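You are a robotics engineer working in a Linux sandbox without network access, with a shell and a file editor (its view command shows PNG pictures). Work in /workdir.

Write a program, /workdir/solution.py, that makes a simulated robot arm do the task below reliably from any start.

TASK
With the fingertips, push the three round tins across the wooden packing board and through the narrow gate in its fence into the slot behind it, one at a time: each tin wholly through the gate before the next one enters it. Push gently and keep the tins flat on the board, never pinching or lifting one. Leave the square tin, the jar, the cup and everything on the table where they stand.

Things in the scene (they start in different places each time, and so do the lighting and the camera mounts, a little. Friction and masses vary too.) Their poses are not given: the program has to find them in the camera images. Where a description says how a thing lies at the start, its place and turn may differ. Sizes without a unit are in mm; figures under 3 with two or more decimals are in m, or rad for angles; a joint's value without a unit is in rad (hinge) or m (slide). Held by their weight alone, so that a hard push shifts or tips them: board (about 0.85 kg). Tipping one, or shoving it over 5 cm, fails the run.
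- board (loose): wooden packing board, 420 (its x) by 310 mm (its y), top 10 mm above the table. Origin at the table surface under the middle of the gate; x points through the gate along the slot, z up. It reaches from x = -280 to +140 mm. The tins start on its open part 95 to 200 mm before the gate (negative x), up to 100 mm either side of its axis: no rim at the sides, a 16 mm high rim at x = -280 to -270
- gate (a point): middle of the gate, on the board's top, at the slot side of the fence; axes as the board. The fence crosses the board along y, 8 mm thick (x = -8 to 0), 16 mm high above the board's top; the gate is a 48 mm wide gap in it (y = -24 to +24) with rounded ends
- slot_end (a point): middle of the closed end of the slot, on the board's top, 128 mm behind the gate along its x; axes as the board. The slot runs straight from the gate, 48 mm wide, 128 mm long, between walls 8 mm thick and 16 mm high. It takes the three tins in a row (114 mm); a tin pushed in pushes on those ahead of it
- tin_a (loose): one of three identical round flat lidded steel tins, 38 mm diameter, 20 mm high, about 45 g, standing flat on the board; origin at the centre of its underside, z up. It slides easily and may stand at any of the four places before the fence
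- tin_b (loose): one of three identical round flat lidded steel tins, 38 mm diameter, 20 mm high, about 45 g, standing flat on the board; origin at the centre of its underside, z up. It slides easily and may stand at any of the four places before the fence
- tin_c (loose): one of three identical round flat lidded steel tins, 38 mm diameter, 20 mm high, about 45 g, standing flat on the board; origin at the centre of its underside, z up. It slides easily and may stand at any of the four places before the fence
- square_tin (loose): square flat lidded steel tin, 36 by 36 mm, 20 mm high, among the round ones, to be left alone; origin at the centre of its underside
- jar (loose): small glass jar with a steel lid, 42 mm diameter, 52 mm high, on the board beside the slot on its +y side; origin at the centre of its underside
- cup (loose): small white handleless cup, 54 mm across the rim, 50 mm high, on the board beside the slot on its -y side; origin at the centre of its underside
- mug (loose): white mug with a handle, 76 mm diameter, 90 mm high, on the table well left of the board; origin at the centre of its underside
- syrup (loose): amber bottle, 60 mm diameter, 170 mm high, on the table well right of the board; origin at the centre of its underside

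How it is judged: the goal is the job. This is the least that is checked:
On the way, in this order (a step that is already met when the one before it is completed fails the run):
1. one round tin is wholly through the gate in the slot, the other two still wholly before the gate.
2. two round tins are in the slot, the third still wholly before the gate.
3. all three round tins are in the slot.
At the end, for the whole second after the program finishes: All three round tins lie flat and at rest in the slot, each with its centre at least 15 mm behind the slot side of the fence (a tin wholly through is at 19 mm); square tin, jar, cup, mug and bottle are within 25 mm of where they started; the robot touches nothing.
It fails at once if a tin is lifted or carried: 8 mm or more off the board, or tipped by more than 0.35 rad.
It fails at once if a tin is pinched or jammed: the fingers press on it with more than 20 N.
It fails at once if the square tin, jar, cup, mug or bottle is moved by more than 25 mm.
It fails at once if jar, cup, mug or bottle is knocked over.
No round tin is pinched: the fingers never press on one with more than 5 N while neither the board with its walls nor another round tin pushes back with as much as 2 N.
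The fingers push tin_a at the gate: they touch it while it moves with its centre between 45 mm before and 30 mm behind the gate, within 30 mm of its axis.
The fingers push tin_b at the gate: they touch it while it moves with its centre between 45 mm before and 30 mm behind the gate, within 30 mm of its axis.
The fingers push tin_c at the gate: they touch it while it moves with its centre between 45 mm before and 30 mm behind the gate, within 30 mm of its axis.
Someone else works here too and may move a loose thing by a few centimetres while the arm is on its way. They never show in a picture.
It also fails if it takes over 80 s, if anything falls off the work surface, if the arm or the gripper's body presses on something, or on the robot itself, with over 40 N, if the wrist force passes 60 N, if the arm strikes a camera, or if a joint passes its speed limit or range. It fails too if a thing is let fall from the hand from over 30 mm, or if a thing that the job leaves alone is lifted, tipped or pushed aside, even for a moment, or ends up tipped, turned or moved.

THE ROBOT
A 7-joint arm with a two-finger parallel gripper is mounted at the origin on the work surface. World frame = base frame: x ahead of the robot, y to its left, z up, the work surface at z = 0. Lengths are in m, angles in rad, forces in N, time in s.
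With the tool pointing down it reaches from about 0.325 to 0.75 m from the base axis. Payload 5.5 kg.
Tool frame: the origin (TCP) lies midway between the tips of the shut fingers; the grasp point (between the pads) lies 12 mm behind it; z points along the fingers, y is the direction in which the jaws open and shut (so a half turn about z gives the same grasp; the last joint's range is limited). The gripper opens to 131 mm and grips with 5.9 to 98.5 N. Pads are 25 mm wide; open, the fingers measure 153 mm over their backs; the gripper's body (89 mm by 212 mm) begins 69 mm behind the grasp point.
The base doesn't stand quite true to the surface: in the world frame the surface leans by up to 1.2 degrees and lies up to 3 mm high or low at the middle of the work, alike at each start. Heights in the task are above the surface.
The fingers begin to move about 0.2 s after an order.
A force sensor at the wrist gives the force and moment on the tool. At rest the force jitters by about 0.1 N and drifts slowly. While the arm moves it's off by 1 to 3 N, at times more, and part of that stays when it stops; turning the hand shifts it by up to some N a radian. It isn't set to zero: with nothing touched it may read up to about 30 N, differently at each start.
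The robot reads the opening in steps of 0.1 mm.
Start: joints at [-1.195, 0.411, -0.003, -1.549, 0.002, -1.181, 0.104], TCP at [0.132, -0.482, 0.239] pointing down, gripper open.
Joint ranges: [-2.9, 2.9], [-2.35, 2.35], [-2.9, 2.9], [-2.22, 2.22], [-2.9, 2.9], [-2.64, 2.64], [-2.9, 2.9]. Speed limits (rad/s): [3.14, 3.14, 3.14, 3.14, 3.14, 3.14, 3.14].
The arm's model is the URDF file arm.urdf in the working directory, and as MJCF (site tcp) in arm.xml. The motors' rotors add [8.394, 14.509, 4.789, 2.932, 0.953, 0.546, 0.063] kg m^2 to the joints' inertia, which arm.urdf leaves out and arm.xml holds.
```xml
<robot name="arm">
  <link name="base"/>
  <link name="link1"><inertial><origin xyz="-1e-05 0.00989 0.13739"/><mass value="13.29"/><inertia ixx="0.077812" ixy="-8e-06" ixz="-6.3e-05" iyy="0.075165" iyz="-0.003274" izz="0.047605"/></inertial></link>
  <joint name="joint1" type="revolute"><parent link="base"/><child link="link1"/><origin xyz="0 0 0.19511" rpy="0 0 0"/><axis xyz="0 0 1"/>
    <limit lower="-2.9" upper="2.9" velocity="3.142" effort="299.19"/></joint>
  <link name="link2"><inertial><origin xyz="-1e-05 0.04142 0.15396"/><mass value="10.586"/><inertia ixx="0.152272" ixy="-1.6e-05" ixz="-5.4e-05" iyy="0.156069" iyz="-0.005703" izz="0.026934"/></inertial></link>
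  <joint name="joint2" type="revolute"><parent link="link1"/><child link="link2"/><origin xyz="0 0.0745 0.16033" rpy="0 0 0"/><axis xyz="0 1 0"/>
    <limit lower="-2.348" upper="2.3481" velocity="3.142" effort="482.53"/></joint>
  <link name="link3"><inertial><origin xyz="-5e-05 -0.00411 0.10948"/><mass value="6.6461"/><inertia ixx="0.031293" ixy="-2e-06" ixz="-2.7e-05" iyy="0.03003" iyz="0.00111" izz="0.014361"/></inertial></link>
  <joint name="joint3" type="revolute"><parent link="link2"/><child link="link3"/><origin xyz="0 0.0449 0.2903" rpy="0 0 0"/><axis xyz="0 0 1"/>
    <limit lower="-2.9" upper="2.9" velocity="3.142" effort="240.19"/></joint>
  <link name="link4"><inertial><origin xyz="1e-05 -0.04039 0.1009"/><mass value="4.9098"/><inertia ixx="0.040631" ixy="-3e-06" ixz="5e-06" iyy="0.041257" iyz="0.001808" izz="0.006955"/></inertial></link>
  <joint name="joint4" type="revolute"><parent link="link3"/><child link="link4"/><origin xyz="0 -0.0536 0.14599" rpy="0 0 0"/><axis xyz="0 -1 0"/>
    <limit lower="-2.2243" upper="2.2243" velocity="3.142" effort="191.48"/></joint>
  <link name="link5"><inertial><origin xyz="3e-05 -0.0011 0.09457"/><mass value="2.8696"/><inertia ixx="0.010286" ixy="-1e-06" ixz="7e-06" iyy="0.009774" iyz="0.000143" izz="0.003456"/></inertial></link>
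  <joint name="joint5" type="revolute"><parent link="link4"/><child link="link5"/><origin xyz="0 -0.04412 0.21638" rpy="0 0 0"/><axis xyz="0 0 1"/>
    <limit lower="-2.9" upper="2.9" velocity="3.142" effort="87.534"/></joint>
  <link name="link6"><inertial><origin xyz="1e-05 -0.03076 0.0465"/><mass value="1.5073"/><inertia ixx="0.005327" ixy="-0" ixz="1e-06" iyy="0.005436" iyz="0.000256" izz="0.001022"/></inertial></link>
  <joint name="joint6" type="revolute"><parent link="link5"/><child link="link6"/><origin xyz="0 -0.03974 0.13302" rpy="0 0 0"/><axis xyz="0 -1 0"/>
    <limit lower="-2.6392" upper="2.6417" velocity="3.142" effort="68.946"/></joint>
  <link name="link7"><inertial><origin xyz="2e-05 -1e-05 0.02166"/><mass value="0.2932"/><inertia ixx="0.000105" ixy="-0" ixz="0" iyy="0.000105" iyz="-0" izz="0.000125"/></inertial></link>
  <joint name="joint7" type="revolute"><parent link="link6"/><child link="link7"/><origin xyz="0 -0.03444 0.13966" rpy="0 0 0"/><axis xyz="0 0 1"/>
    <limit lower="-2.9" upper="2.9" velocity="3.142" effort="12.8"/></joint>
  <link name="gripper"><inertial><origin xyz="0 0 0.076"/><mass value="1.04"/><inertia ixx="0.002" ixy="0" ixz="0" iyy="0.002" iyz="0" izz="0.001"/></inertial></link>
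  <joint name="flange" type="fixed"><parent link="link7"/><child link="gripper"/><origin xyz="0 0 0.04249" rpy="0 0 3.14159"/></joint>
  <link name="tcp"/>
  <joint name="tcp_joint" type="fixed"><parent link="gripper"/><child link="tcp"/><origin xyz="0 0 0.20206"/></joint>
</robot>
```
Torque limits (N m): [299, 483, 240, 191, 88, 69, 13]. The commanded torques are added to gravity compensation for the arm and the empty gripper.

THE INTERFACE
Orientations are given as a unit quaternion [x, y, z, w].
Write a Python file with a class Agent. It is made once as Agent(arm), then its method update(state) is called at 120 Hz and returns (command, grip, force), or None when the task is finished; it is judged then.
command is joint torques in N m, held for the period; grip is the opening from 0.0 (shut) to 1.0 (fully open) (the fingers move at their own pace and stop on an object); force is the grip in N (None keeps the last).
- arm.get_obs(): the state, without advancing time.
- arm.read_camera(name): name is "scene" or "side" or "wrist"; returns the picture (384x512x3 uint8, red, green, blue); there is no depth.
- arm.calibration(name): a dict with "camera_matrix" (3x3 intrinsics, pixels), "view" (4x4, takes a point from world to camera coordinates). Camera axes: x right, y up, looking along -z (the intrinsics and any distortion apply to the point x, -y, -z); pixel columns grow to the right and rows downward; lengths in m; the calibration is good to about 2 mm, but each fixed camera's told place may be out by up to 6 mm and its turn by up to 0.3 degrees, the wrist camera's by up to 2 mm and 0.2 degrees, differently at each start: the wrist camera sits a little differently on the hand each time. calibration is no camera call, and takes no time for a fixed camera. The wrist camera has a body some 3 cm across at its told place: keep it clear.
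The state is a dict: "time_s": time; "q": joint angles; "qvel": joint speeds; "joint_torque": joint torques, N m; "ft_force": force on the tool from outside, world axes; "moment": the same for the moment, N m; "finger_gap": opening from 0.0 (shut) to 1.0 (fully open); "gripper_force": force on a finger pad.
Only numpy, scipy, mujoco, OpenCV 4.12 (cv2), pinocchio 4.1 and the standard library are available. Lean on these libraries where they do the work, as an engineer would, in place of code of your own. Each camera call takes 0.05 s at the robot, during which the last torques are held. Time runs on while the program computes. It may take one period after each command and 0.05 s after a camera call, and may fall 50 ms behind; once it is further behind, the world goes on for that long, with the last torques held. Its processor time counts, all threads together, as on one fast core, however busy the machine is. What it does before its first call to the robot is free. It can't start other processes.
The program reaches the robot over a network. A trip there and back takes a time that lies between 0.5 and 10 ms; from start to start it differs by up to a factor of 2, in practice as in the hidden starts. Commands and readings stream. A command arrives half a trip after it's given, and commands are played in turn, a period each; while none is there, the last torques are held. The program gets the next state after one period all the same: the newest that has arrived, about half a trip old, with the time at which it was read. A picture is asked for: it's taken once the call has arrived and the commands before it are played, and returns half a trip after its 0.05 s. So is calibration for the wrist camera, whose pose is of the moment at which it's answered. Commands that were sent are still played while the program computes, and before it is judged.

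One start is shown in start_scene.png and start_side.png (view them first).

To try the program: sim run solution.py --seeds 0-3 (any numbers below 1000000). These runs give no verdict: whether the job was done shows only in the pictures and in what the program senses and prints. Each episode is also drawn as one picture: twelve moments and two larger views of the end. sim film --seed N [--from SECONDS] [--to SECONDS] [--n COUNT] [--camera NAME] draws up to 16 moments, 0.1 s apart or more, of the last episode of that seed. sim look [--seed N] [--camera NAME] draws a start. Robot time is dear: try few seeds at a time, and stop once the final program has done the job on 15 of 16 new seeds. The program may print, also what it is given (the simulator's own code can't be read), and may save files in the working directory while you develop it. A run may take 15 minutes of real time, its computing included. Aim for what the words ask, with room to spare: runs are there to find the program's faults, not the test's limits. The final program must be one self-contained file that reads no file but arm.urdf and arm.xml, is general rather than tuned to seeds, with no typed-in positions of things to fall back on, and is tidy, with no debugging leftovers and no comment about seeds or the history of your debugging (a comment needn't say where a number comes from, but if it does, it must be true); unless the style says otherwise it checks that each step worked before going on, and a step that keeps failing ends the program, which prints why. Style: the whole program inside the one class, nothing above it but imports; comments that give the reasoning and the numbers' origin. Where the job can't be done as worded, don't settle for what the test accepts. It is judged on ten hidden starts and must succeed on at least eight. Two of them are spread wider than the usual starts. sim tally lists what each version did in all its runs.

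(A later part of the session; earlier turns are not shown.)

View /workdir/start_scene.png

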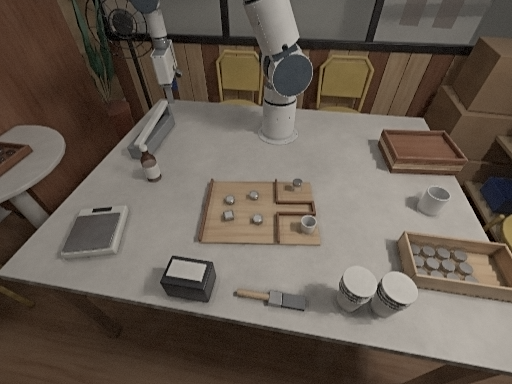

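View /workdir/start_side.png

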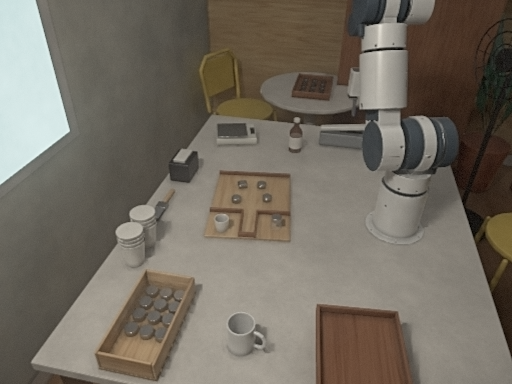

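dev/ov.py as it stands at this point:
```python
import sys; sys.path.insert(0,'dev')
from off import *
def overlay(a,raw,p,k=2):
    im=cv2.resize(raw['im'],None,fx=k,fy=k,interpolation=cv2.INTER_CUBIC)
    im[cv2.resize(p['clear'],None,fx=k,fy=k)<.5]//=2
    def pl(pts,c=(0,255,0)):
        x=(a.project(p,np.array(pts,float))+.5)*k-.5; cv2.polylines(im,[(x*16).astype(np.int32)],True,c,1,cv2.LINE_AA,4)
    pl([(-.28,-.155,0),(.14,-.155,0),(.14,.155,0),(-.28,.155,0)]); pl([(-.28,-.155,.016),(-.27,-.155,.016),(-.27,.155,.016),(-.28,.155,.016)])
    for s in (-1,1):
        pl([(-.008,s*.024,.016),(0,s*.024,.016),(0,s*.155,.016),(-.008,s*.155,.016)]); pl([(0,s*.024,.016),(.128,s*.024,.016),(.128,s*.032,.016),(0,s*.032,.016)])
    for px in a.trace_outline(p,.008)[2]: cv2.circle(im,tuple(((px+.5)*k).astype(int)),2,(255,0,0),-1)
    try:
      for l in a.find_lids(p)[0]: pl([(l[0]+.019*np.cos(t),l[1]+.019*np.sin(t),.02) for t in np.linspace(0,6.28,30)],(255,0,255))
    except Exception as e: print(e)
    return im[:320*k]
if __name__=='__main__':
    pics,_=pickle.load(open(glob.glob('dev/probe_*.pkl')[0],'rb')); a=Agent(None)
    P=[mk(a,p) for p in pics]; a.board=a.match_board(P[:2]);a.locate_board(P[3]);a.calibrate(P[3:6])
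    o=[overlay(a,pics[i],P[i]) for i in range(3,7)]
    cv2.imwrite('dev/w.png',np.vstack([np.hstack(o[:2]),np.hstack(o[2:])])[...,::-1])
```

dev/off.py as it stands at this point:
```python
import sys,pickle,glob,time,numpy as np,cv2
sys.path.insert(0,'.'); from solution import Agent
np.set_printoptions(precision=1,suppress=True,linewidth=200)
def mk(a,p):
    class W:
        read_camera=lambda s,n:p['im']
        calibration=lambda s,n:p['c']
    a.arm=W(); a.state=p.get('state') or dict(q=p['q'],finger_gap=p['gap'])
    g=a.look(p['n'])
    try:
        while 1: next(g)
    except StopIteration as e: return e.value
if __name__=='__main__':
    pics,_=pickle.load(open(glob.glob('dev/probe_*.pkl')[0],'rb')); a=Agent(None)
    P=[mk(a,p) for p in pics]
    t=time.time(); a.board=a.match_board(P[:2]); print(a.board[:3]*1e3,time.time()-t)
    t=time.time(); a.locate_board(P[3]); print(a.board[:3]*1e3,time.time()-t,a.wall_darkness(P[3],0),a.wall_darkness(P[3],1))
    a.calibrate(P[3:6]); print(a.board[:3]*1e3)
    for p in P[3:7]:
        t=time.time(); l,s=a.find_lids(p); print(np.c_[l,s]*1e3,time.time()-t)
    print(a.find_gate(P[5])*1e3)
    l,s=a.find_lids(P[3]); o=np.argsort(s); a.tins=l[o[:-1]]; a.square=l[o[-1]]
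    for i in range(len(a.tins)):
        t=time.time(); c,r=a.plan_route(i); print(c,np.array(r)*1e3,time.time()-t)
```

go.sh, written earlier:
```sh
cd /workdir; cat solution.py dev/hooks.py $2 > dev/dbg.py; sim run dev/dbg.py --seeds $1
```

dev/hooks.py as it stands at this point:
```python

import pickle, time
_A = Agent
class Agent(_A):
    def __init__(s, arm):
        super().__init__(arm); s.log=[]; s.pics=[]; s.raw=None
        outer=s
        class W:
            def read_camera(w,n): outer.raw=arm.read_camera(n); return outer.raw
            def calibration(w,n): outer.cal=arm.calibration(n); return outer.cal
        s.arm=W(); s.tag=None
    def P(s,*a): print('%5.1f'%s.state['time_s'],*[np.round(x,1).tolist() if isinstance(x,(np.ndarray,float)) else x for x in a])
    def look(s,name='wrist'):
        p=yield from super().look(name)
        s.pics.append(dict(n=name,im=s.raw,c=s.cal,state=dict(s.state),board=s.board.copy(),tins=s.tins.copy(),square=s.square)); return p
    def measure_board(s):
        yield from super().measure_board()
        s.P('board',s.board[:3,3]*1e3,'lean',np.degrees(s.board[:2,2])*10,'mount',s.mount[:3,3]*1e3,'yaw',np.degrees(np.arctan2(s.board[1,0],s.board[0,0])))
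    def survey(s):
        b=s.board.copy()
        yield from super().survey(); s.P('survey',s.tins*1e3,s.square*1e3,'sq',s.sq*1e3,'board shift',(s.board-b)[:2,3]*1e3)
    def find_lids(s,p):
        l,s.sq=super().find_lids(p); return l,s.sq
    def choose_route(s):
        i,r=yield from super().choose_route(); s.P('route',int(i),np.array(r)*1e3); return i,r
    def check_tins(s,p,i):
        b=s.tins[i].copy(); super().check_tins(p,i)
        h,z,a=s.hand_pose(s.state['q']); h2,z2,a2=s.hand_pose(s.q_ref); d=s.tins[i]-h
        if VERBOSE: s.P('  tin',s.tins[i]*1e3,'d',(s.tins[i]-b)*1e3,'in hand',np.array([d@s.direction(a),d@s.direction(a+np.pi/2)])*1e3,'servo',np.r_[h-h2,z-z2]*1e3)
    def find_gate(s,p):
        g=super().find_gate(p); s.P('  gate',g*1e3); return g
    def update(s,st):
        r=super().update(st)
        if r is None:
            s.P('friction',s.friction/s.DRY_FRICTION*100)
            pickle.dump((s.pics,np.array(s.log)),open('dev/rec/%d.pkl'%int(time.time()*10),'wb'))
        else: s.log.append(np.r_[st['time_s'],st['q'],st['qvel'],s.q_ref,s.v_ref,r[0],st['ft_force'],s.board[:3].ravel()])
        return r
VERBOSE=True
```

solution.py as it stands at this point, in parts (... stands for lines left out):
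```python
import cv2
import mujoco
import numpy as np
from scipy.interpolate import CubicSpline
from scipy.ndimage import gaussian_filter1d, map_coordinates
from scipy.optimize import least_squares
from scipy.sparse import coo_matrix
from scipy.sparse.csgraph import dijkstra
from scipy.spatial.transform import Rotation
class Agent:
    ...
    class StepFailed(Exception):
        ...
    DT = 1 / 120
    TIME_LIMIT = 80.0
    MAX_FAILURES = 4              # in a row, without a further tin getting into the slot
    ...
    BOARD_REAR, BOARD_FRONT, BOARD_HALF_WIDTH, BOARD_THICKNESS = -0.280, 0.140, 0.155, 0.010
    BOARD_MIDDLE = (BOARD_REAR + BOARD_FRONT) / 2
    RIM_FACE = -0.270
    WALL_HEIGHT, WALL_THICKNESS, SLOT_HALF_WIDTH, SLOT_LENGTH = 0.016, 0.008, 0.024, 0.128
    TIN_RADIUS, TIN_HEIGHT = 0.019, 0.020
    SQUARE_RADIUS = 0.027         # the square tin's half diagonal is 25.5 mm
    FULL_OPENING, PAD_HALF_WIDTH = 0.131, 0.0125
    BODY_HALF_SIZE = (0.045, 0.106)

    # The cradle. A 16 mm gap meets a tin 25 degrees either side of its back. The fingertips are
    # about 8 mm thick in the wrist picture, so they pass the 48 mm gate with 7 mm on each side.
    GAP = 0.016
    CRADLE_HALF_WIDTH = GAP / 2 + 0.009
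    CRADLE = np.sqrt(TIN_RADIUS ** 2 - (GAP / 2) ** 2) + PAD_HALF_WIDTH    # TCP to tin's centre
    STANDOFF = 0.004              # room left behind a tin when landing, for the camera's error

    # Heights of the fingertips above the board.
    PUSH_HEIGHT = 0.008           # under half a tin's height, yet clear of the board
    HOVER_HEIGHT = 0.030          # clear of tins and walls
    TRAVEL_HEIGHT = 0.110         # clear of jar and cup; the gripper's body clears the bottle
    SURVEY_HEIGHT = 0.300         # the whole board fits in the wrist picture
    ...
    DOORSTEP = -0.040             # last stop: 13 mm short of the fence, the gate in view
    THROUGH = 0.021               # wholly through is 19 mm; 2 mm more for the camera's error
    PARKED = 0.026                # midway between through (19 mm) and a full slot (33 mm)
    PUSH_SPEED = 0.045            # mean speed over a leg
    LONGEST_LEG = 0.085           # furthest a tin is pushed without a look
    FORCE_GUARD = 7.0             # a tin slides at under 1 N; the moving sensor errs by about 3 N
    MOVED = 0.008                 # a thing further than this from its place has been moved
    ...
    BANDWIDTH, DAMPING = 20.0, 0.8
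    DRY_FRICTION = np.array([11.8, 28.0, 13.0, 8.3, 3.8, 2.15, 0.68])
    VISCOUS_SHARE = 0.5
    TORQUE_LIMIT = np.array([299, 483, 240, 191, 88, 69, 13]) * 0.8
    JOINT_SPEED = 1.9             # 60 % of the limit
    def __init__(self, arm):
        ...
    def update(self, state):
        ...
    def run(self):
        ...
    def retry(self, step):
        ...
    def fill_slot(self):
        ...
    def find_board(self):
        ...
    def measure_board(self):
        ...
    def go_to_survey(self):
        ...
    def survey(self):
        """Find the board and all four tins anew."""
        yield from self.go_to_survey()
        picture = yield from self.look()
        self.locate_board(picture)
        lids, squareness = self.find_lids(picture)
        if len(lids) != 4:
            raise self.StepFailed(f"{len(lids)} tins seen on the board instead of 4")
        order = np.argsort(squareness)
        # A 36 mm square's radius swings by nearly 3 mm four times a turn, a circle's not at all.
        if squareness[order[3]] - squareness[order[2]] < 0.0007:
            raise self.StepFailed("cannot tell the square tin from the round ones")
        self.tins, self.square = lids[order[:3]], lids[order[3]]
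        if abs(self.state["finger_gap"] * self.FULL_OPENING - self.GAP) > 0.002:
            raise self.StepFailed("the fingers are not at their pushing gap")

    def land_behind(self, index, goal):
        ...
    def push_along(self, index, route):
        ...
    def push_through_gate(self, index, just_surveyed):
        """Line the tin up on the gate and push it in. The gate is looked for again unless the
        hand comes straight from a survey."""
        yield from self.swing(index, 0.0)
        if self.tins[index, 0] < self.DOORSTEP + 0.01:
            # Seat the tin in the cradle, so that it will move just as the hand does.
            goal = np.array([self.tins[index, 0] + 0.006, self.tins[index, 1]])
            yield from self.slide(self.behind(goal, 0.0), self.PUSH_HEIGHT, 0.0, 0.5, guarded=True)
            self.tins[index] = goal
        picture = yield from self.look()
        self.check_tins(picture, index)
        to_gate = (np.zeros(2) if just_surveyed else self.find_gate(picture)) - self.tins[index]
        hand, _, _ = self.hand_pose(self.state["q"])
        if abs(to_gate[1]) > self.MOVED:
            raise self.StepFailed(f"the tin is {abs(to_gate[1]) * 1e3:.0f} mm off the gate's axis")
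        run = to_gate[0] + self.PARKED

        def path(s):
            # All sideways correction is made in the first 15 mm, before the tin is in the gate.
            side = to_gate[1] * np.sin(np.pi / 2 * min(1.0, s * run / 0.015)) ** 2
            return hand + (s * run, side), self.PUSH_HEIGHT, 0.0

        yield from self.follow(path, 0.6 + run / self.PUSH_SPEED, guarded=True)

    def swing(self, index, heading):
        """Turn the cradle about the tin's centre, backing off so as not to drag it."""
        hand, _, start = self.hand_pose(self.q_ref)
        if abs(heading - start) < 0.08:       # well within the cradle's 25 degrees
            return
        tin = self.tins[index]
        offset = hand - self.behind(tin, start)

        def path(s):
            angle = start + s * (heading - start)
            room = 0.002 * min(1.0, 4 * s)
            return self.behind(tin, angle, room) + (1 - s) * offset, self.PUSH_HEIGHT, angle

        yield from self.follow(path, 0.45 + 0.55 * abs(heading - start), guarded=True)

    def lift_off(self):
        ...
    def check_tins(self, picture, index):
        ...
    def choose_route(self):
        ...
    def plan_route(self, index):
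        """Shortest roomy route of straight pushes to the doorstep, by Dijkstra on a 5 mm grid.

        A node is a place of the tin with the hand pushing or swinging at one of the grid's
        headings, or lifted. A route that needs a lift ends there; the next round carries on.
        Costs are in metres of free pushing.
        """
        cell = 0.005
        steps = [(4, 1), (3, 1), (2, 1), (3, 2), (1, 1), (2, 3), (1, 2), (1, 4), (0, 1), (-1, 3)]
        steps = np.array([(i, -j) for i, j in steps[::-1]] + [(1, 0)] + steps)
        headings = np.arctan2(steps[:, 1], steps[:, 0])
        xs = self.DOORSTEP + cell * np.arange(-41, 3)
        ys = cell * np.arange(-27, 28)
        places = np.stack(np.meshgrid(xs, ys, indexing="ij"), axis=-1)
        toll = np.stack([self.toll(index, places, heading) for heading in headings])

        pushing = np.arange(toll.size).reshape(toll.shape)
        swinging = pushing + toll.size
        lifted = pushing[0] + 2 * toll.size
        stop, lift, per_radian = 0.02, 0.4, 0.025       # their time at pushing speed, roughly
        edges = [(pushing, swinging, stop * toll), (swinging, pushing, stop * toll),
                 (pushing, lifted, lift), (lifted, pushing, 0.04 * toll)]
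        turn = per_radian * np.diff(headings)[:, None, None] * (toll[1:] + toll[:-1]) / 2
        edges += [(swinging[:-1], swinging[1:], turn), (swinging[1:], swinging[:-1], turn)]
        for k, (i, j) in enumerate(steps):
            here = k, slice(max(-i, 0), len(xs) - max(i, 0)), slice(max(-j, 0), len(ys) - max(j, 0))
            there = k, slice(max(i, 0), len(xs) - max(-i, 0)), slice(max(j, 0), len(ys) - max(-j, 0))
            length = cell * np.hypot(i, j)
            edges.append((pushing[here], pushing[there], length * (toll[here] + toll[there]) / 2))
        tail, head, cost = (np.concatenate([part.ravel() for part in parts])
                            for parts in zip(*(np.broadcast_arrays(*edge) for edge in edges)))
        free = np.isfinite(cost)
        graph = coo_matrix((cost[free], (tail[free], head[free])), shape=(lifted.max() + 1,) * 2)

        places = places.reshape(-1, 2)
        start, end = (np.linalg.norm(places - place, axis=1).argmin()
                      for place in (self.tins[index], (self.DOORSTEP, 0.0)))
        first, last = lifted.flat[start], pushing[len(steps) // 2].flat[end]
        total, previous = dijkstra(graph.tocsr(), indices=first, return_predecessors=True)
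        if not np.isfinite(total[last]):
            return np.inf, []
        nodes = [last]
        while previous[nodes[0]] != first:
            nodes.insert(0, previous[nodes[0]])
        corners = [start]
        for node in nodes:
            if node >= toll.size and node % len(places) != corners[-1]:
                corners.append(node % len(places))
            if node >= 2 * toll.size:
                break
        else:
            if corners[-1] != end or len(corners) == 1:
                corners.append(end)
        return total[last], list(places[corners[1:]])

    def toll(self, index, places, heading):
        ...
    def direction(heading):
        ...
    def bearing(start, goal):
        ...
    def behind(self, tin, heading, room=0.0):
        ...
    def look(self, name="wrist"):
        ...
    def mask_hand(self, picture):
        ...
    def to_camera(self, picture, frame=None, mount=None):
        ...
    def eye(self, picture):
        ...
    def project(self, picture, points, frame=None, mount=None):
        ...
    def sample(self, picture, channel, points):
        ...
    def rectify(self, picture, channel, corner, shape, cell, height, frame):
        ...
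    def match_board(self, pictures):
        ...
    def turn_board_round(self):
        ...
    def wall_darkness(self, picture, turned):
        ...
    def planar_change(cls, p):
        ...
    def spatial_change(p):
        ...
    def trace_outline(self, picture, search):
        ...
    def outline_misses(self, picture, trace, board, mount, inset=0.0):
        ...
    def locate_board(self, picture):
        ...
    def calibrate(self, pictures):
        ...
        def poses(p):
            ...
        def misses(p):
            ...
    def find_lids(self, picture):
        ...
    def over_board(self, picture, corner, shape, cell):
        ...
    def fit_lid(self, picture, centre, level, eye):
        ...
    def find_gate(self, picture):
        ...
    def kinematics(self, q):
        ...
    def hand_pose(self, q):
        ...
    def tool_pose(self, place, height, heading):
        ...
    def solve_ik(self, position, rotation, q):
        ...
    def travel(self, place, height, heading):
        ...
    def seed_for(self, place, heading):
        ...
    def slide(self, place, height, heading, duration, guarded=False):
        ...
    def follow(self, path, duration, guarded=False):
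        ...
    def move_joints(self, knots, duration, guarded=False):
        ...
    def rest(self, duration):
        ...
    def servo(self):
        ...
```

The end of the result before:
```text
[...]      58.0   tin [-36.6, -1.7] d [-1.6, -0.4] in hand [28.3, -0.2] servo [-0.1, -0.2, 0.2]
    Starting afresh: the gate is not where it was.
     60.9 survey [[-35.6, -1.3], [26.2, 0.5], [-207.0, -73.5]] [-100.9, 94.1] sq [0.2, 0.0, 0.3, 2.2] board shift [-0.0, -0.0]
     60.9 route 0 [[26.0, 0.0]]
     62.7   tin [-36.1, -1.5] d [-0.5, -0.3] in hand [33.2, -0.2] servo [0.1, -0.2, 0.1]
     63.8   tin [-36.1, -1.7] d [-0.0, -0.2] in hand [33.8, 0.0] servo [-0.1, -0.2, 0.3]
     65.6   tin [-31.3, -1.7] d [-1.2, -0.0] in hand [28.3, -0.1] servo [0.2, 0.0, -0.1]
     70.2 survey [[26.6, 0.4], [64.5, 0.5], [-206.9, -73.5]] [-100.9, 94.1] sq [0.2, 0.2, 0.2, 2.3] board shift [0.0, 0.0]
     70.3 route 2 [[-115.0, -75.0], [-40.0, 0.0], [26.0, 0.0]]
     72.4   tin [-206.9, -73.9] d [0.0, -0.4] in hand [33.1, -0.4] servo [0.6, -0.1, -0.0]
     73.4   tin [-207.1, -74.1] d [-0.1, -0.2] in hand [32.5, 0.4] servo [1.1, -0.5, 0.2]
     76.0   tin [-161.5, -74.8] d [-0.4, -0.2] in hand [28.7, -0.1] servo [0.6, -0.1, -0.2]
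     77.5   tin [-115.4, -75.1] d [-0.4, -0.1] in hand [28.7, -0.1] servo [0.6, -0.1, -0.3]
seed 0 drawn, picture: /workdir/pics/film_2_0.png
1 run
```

```bash
cd /workdir; sim film --seed 0 --from 34.1 --to 58 --n 2 --camera wrist
```

```text
picture: /workdir/pics/part_0_0.png
```

View /workdir/pics/part_0_0.png

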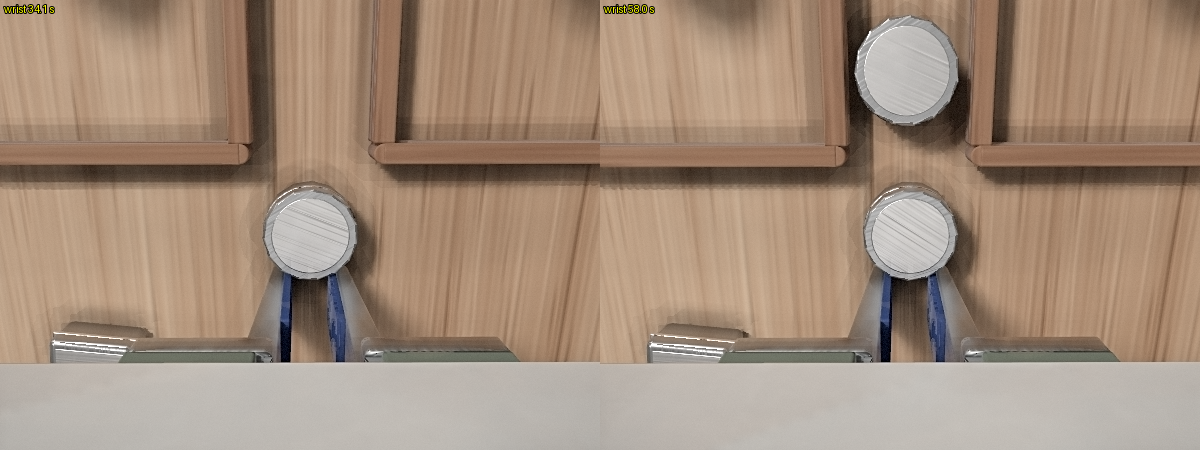

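```bash
cd /workdir; python - <<'E'
exec(open('dev/ed.py').read())
between('''        if self.tins[index, 0] < self.DOORSTEP + 0.01:''','''        def path(s):
            # All''','''        picture = yield from self.look()
        self.check_tins(picture, index)
        gate = np.zeros(2) if just_surveyed else self.find_gate(picture)
        if abs(gate[1] - self.tins[index, 1]) > self.MOVED:
            raise self.StepFailed("the tin is off the gate's axis")
        hand, _, start = self.hand_pose(self.q_ref)
        run, aside = self.behind(gate + (self.PARKED, 0.0), 0.0) - hand

''')
rep('''            side = to_gate[1] * np.sin(np.pi / 2 * min(1.0, s * run / 0.015)) ** 2
            return hand + (s * run, side), self.PUSH_HEIGHT, 0.0
''','''            done = np.sin(np.pi / 2 * min(1.0, s * run / 0.015)) ** 2
            return hand + (s * run, done * aside), self.PUSH_HEIGHT, (1 - done) * start
''')
rep('''    CRADLE = np.sqrt(TIN_RADIUS ** 2 - (GAP / 2) ** 2) + PAD_HALF_WIDTH    # TCP to tin's centre
''','''    CRADLE = 0.0283               # TCP to the centre of a seated tin, measured with the camera
''')
rep("stop, lift, per_radian = 0.02, 0.4, 0.025       # their time at pushing speed, roughly","stop, lift, per_radian = 0.025, 0.4, 0.025      # their time at pushing speed, roughly")
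rep("edges = [(pushing, swinging, stop * toll), (swinging, pushing, stop * toll),","edges = [(pushing, swinging, stop * toll), (swinging, pushing, stop * toll),")
save()
E
cat > dev/nogate.py <<'E'
_B=Agent
class Agent(_B):
    def find_gate(s,p):
        s.pics[-1]['gate']=True
        return np.zeros(2)
E
sed -i "s/        if r is None:/        if r is None or st['time_s']>79.5 and not s.tag:\n            s.tag=1/" dev/hooks.py; sed -i 's/VERBOSE=True/VERBOSE=False/' dev/hooks.py
bash dev/go.sh 6,12,15,18 dev/nogate.py
```

```text
seed 6: ran (37.28 s)
  peaks (forces smoothed over 0.04 s; joint_speed as a share of its limit): {'wrist_N': 2.91, 'joint_speed': 0.6}
  printed:
      5.0 board [453.1, -60.9, 8.6] lean [7.4, -0.2] mount [-0.2, -0.4, -0.2] yaw 86.4
      7.3 survey [[-216.8, 22.2], [-85.7, -6.7], [-94.3, -118.2]] [-98.8, 92.1] sq [0.0, 0.1, 0.1, 2.2] board shift [-0.2, 0.1]
      7.5 route 1 [[-65.0, 0.0], [-40.0, 0.0], [26.0, 0.0]]
     19.5 survey [[-94.4, -118.1], [26.9, 0.7], [-216.6, 22.2]] [-98.6, 91.9] sq [0.1, 0.1, 0.1, 2.4] board shift [0.1, 0.0]
     19.6 route 2 [[-145.0, 20.0], [-65.0, 0.0], [-40.0, 0.0], [26.0, 0.0]]
     35.6 survey [[-94.4, -118.2], [64.4, 0.7], [27.1, 0.5]] [-99.0, 92.1] sq [0.3, 0.1, 0.1, 2.2] board shift [-0.0, -0.0]
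    Giving up: no tin has a free way to the gate.
     36.0 friction [94.7, 99.8, 98.8, 101.8, 98.3, 98.9, 100.9]
seed 12: ran (58.19 s)
  peaks (forces smoothed over 0.04 s; joint_speed as a share of its limit): {'wrist_N': 3.32, 'joint_speed': 0.6}
  printed:
      5.3 board [616.2, 209.7, 7.2] lean [8.5, -0.2] mount [-0.7, 0.4, -0.0] yaw 80.8
      7.7 survey [[-192.2, -59.3], [-108.6, -79.4], [-199.2, 119.4]] [-190.8, 33.5] sq [0.1, 0.1, 0.2, 2.3] board shift [-0.5, 0.6]
      7.8 route 1 [[-70.0, 0.0], [-40.0, 0.0], [26.0, 0.0]]
     23.3 survey [[26.0, 0.3], [-199.3, 119.6], [-192.0, -59.0]] [-190.8, 34.0] sq [0.1, 0.3, 0.3, 2.3] board shift [0.0, -0.0]
     23.4 route 2 [[-160.0, -60.0], [-40.0, 0.0], [26.0, 0.0]]
     39.2 survey [[64.2, 0.2], [-199.3, 119.4], [26.0, 0.3]] [-190.7, 34.0] sq [0.2, 0.3, 0.2, 2.4] board shift [0.1, -0.0]
     39.3 route 1 [[-160.0, 120.0], [-40.0, 0.0], [26.0, 0.0]]
     56.5 survey [[101.7, 0.1], [63.6, -0.1], [25.6, 0.4]] [-190.9, 33.7] sq [0.2, 0.1, 0.3, 2.5] board shift [-0.0, 0.0]
    Done: three tins in the slot after 56.5 s.
     56.9 friction [94.9, 101.9, 99.8, 102.3, 98.3, 99.0, 100.9]
seed 15: ran (9.72 s)
  peaks (forces smoothed over 0.04 s; joint_speed as a share of its limit): {'wrist_N': 3.46, 'joint_speed': 0.6}
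  printed:
      5.1 board [580.0, 48.2, 7.0] lean [8.5, -0.4] mount [-1.5, -0.2, -0.2] yaw 76.9
    Trying again: 3 tins seen on the board instead of 4.
    Trying again: 3 tins seen on the board instead of 4.
    Trying again: 3 tins seen on the board instead of 4.
    Giving up: 3 tins seen on the board instead of 4.
      8.4 friction [95.6, 99.7, 100.0, 102.1, 100.0, 99.4, 100.8]
seed 18: ran (9.86 s)
  peaks (forces smoothed over 0.04 s; joint_speed as a share of its limit): {'wrist_N': 2.95, 'joint_speed': 0.6}
  printed:
      5.2 board [528.7, 117.5, 8.2] lean [6.4, -0.0] mount [-0.2, -0.6, -0.2] yaw 77.9
    Trying again: 3 tins seen on the board instead of 4.
    Trying again: 3 tins seen on the board instead of 4.
    Trying again: 3 tins seen on the board instead of 4.
    Giving up: 3 tins seen on the board instead of 4.
      8.6 friction [95.5, 98.5, 100.0, 101.8, 100.0, 99.4, 100.8]
seed 6 drawn, picture: /workdir/pics/film_6_6.png
seed 12 drawn, picture: /workdir/pics/film_6_12.png
seed 15 drawn, picture: /workdir/pics/film_6_15.png
seed 18 drawn, picture: /workdir/pics/film_6_18.png
4 run
```

```bash
cd /workdir; ls dev/rec; cat > dev/d1.py <<'E'
import sys; sys.path.insert(0,'dev')
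from ov import *
fs=sorted(glob.glob('dev/rec/*.pkl')); o=[]
for f in fs:
    pics,_=pickle.load(open(f,'rb')); a=Agent(None); r=pics[-1]; a.board=r['board']; p=mk(a,r); o.append(overlay(a,r,p)); print(r['board'][:2,3],len(pics))
    l,s=a.find_lids(p); print(l*1e3)
    if len(l)==4 and l[:,0].min()>-.1:
        k=np.argsort(s); a.tins=l[k[:3]]; a.square=l[k[3]]; i=a.tins[:,0].argmin()
        print(a.plan_route(i)); print([a.toll(i,a.tins[i][None],h) for h in np.arange(0,1.6,.2)],a.toll(i,np.array([[-.04,0]]),0))
cv2.imwrite('dev/w.png',np.vstack([np.hstack(o[:2]),np.hstack(o[2:])])[...,::-1])
E
python dev/d1.py
```

View /workdir/dev/w.png

```text
17992217673.pkl
17992217676.pkl
17992217832.pkl
17992217953.pkl
[0.6 0. ] 9
[[-182.   -56.7]
 [-118.1   18.3]
 [-104.2  -80.9]]
[0.5 0.1] 9
[[ -88.6  -22.3]
 [-135.8   32.8]
 [-105.2  -93.8]]
[ 0.5 -0.1] 19
[[  27.4    1.2]
 [  64.7    1.4]
 [ -93.9 -117.4]
 [ -99.    93. ]]
(inf, [])
[array([1.]), array([1.]), array([1.]), array([1.]), array([1.]), array([1.]), array([1.]), array([inf])] [1.]
[0.6 0.2] 27
[[ 102.9   -0.4]
 [  64.8   -0.7]
 [  26.8   -0.2]
 [-189.5   33.3]]
```

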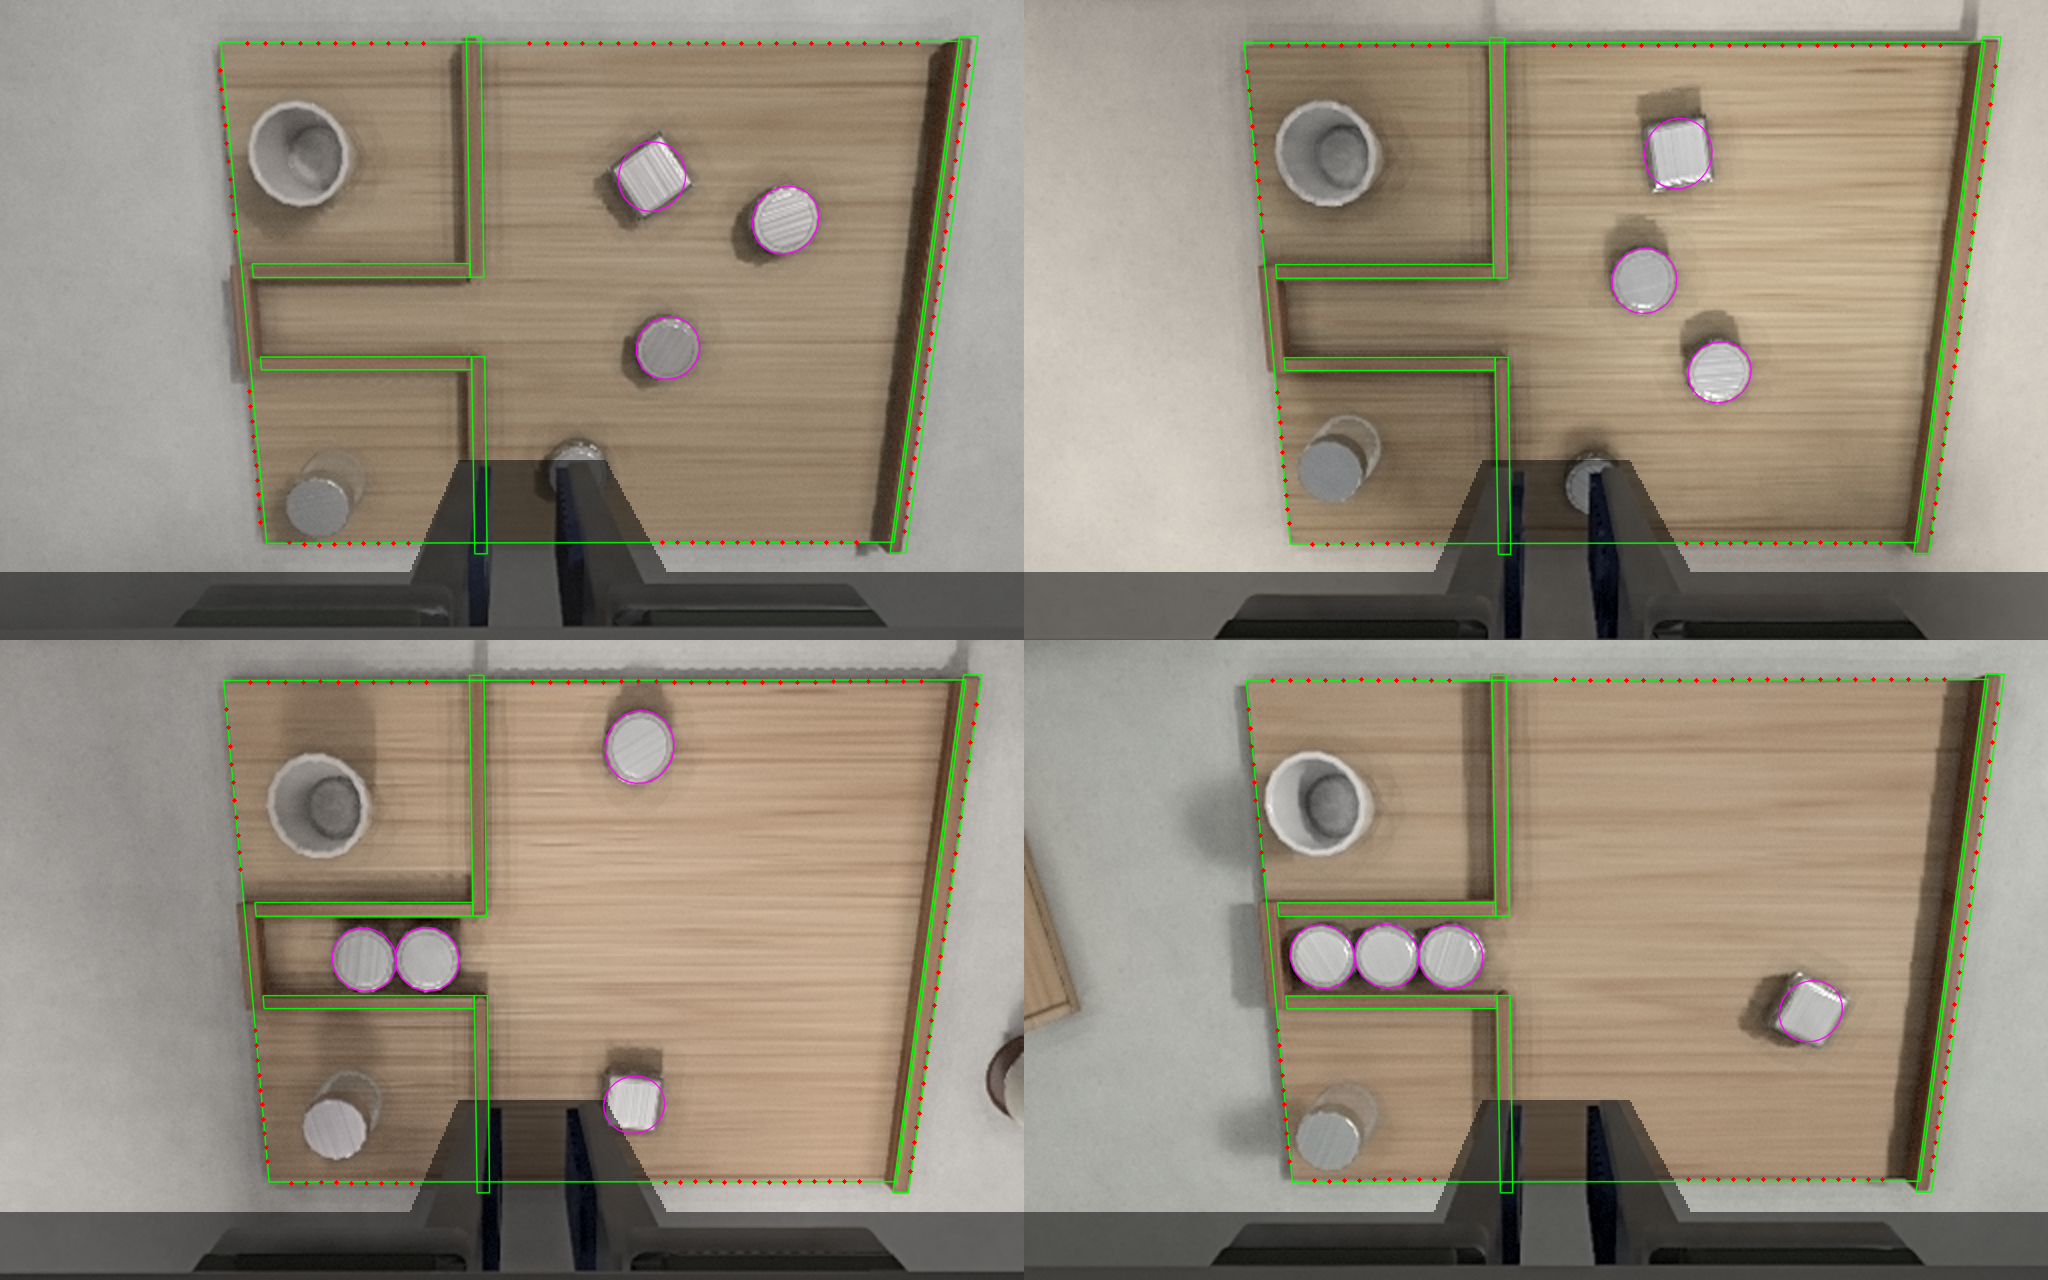

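```bash
cd /workdir; cat > dev/d2.py <<'E'
import sys; sys.path.insert(0,'dev')
from ov import *
fs=sorted(glob.glob('dev/rec/*.pkl'))
pics,_=pickle.load(open(fs[2],'rb')); a=Agent(None); r=pics[-1]; a.board=r['board']; a.tins=np.array([[-.0944,-.118],[.027,0],[.064,0]]); a.square=np.array([-.099,.092])
xs=-.04+.005*np.arange(-41,3); ys=.005*np.arange(-27,28); pl=np.stack(np.meshgrid(xs,ys,indexing='ij'),-1)
for h in (0,1.1):
    t=a.toll(0,pl,h); print('\n'.join(''.join('#' if np.isinf(v) else str(min(9,int(v))) for v in row) for row in t[26:]));print()
print(a.plan_route(0))
o=[]
for f in fs:
    for r in pickle.load(open(f,'rb'))[0]:
        if r.get('gate'):
            im=r['im'][:200,90:430].astype(np.float32)+5; R,G,B=cv2.split(im)
            g=lambda a,lo,hi:cv2.cvtColor(np.clip((a-lo)/(hi-lo)*255,0,255).astype(np.uint8),cv2.COLOR_GRAY2RGB)
            o.append(np.hstack([r['im'][:200,90:430],g((R-G)/(R+G+B),0.03,.12),g((R-G)/(R-B+1),.3,.8),g((R-2*G+B)/(R+G+B),-.03,.04),g(R-2*G+B,-8,16)]))
cv2.imwrite('dev/w.png',np.vstack(o)[...,::-1])
E
python dev/d2.py
```

View /workdir/dev/w.png

```text
1111111111111111111111111111111111149##################
1111111111111111111111111111111111169##################
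1111111111111111111111111111111111179##################
1111111111111111111111111111111111189##################
1111111111111111111111111111111111179##################
1111111111111111111111111111111111169##################
1111111111111111111111111111111111159##################
1111111111111111111111111111111111159##################
1111111111111111111111111111111111159##################
1111111111111111111111111111111111159##################
1111111111111111111111111111111111159##################
1111111111111111111111111111111111159##################
1111111111111111111111111111111111159##################
1111111111111111111111111111111111149##################
1111111111111111111111111111111111139##################
11111111111111111111111111111111111279################9
11111111111111111111111111111111111149###############99
1111111111111111111111111111111111111599############994

111111111111111111111111111111#########################
111111111111111111111111111111111######################
111111111111111111111111111111111117###################
1111111111111111111111111111111111189##################
1111111111111111111111111111111111179##################
1111111111111111111111111111111111169##################
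1111111111111111111111111111111111159##################
1111111111111111111111111111111111139##################
11111111111111111111111111111111111169#################
111111111111111111111111111111111111399################
111111111111111111111111111111111111149################
11111111111111111111111111111111111111599##############
1111111111111111111111111111111111111114899############
111111111111111111111111111111111111111125899##########
11111111111111111111111111111111111111111123599########
1111111111111111111111111111111111111111111113699######
1111111111111111111111111111111111111111111111136999999
1111111111111111111111111111111111111111111111111356764

(inf, [])
/workdir/dev/d2.py:15: RuntimeWarning: divide by zero encountered in divide
  o.append(np.hstack([r['im'][:200,90:430],g((R-G)/(R+G+B),0.03,.12),g((R-G)/(R-B+1),.3,.8),g((R-2*G+B)/(R+G+B),-.03,.04),g(R-2*G+B,-8,16)]))
```

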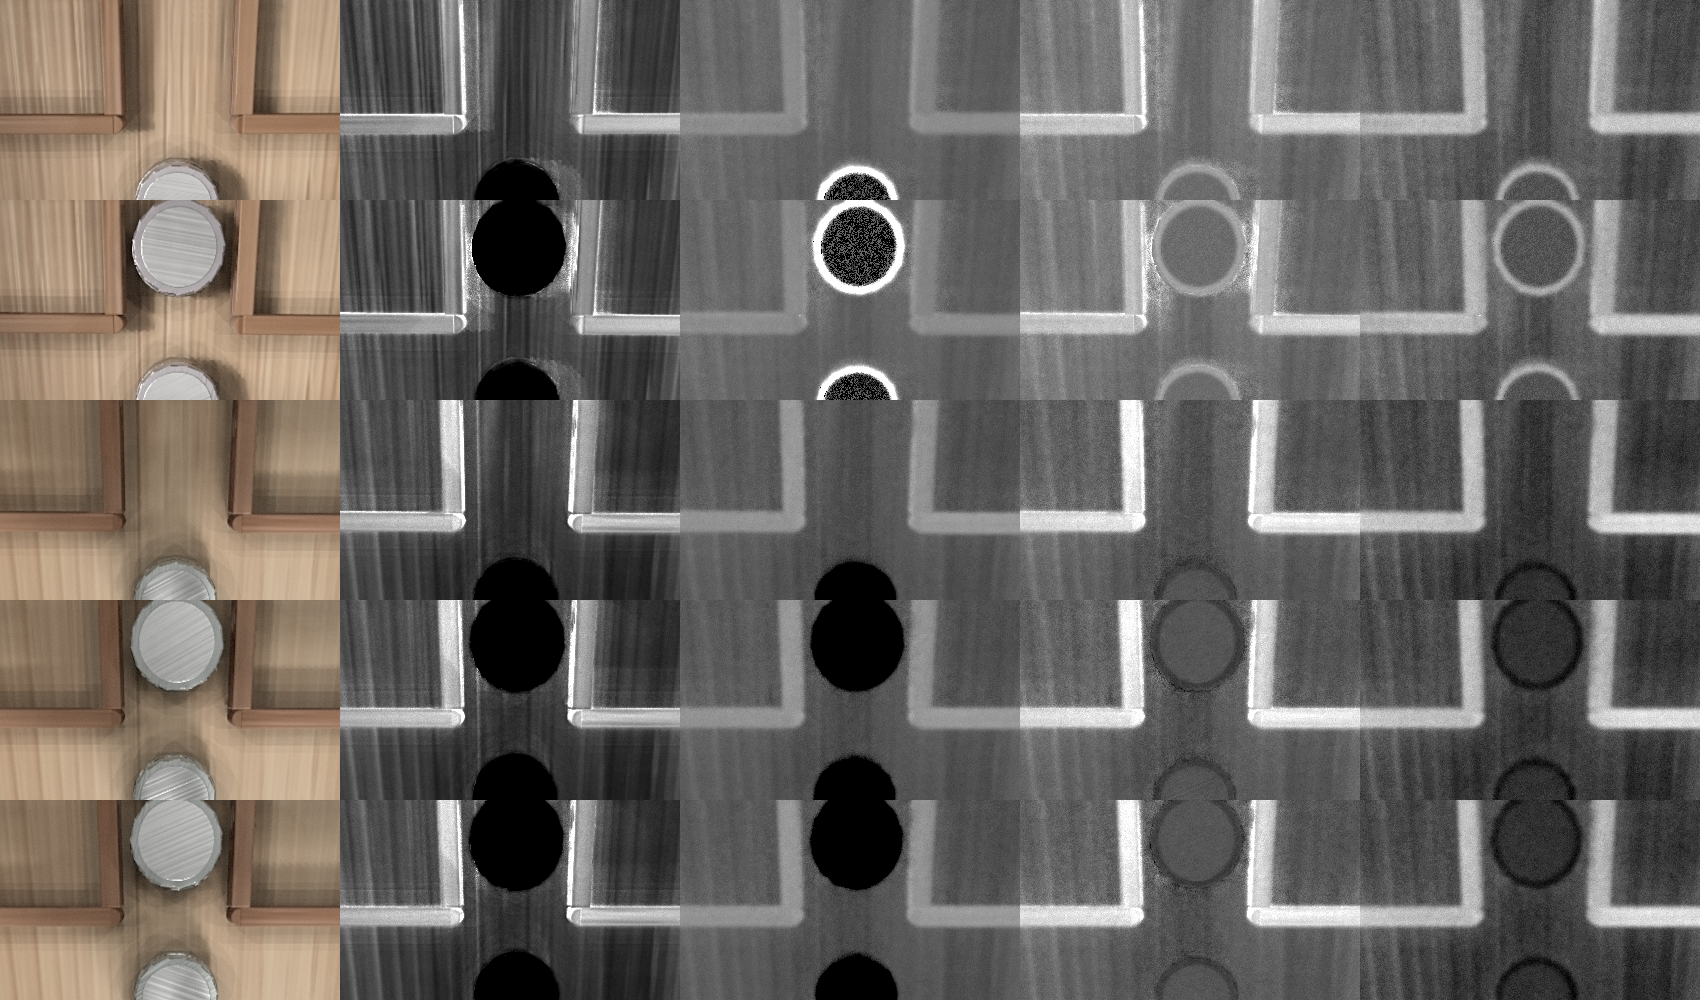

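```bash
cd /workdir; cat > dev/d3.py <<'E'
import sys; sys.path.insert(0,'dev')
from off import *
np.set_printoptions(precision=2)
a=Agent(None); a.board[2,3]=.008
for r in (.3,.33,.38,.45,.52,.6,.68,.75,.8):
  for z in (.008,.11):
    for sg in (1,-1):
        q=np.array([0,.6,0,-1.6,0,-.9,0]); last=None
        for t in np.arange(0,4.5,.05):
            try: q=a.solve_ik(*a.tool_pose((r,0),z,sg*t),q); last=(round(t,2),q)
            except a.StepFailed: break
            if abs(t-3.3)<.01: print('      at3.3',q)
        print(r,z,sg,last)
for r in (.36,.45,.55,.65,.72):
    try: print(r,a.solve_ik(*a.tool_pose((r,0),.35,0),np.array([0,.6,0,-1.6,0,-.9,0])))
    except Exception as e: print(r,e)
E
python dev/d3.py
```

```text
0.3 0.008 1 (np.float64(2.25), array([ 0.42,  0.65, -0.36, -2.18,  0.58, -0.4 , -2.66]))
      at3.3 [ 0.53  0.77 -0.56 -2.09  0.86 -0.52  2.62]
0.3 0.008 -1 (np.float64(3.95), array([ 0.68,  1.16, -1.03, -1.98,  1.35, -0.94,  2.84]))
0.3 0.11 1 (np.float64(2.7), array([ 0.46,  0.33, -0.33, -2.18,  0.17, -0.66, -2.69]))
      at3.3 [ 0.78  0.7  -0.9  -1.98  0.75 -0.83  2.75]
0.3 0.11 -1 (np.float64(3.95), array([ 0.74,  1.24, -1.41, -1.9 ,  1.3 , -1.33,  2.85]))
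0.33 0.008 1 (np.float64(2.55), array([ 0.31,  0.61, -0.21, -2.18,  0.32, -0.38, -2.71]))
      at3.3 [ 0.52  0.8  -0.57 -2.02  0.81 -0.56  2.67]
0.33 0.008 -1 (np.float64(3.9), array([ 0.67,  1.19, -1.05, -1.9 ,  1.33, -0.98,  2.85]))
0.33 0.11 1 (np.float64(2.9), array([ 0.25,  0.29, -0.11, -2.18,  0.05, -0.67, -2.79]))
      at3.3 [ 0.73  0.74 -0.87 -1.9   0.74 -0.86  2.76]
0.33 0.11 -1 (np.float64(3.85), array([ 0.73,  1.19, -1.35, -1.82,  1.25, -1.27,  2.86]))
0.38 0.008 1 (np.float64(2.95), array([ 0.11,  0.56,  0.04, -2.18, -0.05, -0.4 , -2.76]))
      at3.3 [ 0.5   0.87 -0.59 -1.87  0.78 -0.65  2.72]
0.38 0.008 -1 (np.float64(3.75), array([ 0.63,  1.17, -0.99, -1.76,  1.22, -0.96,  2.85]))
0.38 0.11 1 (np.float64(3.05), array([ 0.01,  0.3 ,  0.16, -2.14, -0.07, -0.71, -2.83]))
      at3.3 [ 0.65  0.8  -0.85 -1.77  0.74 -0.93  2.78]
0.38 0.11 -1 (np.float64(3.7), array([ 0.69,  1.13, -1.23, -1.69,  1.15, -1.21,  2.85]))
      at3.3 [-0.18  0.56  0.38 -2.14 -0.41 -0.51 -2.79]
0.45 0.008 1 (np.float64(3.4), array([-0.24,  0.55,  0.45, -2.17, -0.48, -0.52, -2.82]))
      at3.3 [ 0.48  0.99 -0.65 -1.65  0.79 -0.79  2.76]
0.45 0.008 -1 (np.float64(3.6), array([ 0.56,  1.2 , -0.95, -1.57,  1.12, -1.  ,  2.85]))
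0.45 0.11 1 (np.float64(3.2), array([-0.25,  0.35,  0.47, -2.06, -0.22, -0.78, -2.85]))
      at3.3 [ 0.57  0.91 -0.85 -1.56  0.76 -1.03  2.81]
0.45 0.11 -1 (np.float64(3.5), array([ 0.61,  1.07, -1.07, -1.51,  0.99, -1.16,  2.85]))
      at3.3 [-0.27  0.64  0.5  -1.96 -0.49 -0.66 -2.76]
0.52 0.008 1 (np.float64(3.65), array([-0.53,  0.64,  0.84, -2.09, -0.74, -0.73, -2.85]))
      at3.3 [ 0.45  1.11 -0.72 -1.41  0.83 -0.94  2.81]
0.52 0.008 -1 (np.float64(3.45), array([ 0.49,  1.22, -0.9 , -1.36,  1.01, -1.04,  2.85]))
      at3.3 [-0.39  0.45  0.67 -1.92 -0.36 -0.89 -2.84]
0.52 0.11 1 (np.float64(3.35), array([-0.44,  0.45,  0.74, -1.94, -0.38, -0.9 , -2.86]))
      at3.3 [ 0.49  1.03 -0.87 -1.33  0.8  -1.15  2.84]
0.52 0.11 -1 (np.float64(3.35), array([ 0.5 ,  1.07, -0.94, -1.32,  0.87, -1.18,  2.85]))
      at3.3 [-0.31  0.76  0.59 -1.7  -0.54 -0.84 -2.78]
0.6 0.008 1 (np.float64(3.6), array([-0.55,  0.79,  0.93, -1.84, -0.79, -0.94, -2.85]))
0.6 0.008 -1 (np.float64(3.25), array([ 0.38,  1.24, -0.77, -1.11,  0.83, -1.09,  2.85]))
      at3.3 [-0.38  0.61  0.71 -1.66 -0.44 -1.05 -2.83]
0.6 0.11 1 (np.float64(3.4), array([-0.48,  0.61,  0.86, -1.71, -0.52, -1.07, -2.86]))
0.6 0.11 -1 (np.float64(3.2), array([ 0.38,  1.1 , -0.8 , -1.06,  0.74, -1.24,  2.86]))
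      at3.3 [-0.31  0.91  0.69 -1.4  -0.61 -1.05 -2.81]
0.68 0.008 1 (np.float64(3.45), array([-0.44,  0.92,  0.88, -1.48, -0.76, -1.1 , -2.85]))
0.68 0.008 -1 (np.float64(3.05), array([ 0.25,  1.28, -0.59, -0.82,  0.62, -1.18,  2.85]))
      at3.3 [-0.36  0.78  0.78 -1.34 -0.55 -1.24 -2.85]
0.68 0.11 1 (np.float64(3.3), array([-0.36,  0.78,  0.78, -1.34, -0.55, -1.24, -2.85]))
0.68 0.11 -1 (np.float64(3.0), array([ 0.24,  1.14, -0.56, -0.77,  0.52, -1.33,  2.85]))
0.75 0.008 1 (np.float64(3.25), array([-0.26,  1.07,  0.76, -1.03, -0.69, -1.27, -2.85]))
0.75 0.008 -1 (np.float64(2.85), array([ 0.13,  1.35, -0.32, -0.48,  0.32, -1.34,  2.83]))
0.75 0.11 1 (np.float64(3.15), array([-0.19,  0.98,  0.66, -0.85, -0.54, -1.44, -2.85]))
0.75 0.11 -1 (np.float64(2.85), array([ 0.11,  1.26, -0.3 , -0.37,  0.29, -1.53,  2.86]))
0.8 0.008 1 None
0.8 0.008 -1 None
0.8 0.11 1 None
0.8 0.11 -1 None
0.36 [ 0.15  0.03 -0.01 -1.69  0.   -1.43  0.15]
0.45 [ 0.12  0.23 -0.   -1.45  0.   -1.46  0.12]
0.55 [ 0.1   0.47 -0.   -1.11  0.   -1.57  0.1 ]
0.65 [ 0.08  0.78  0.   -0.57 -0.   -1.79  0.08]
0.72 a pose is out of the arm's reach
```

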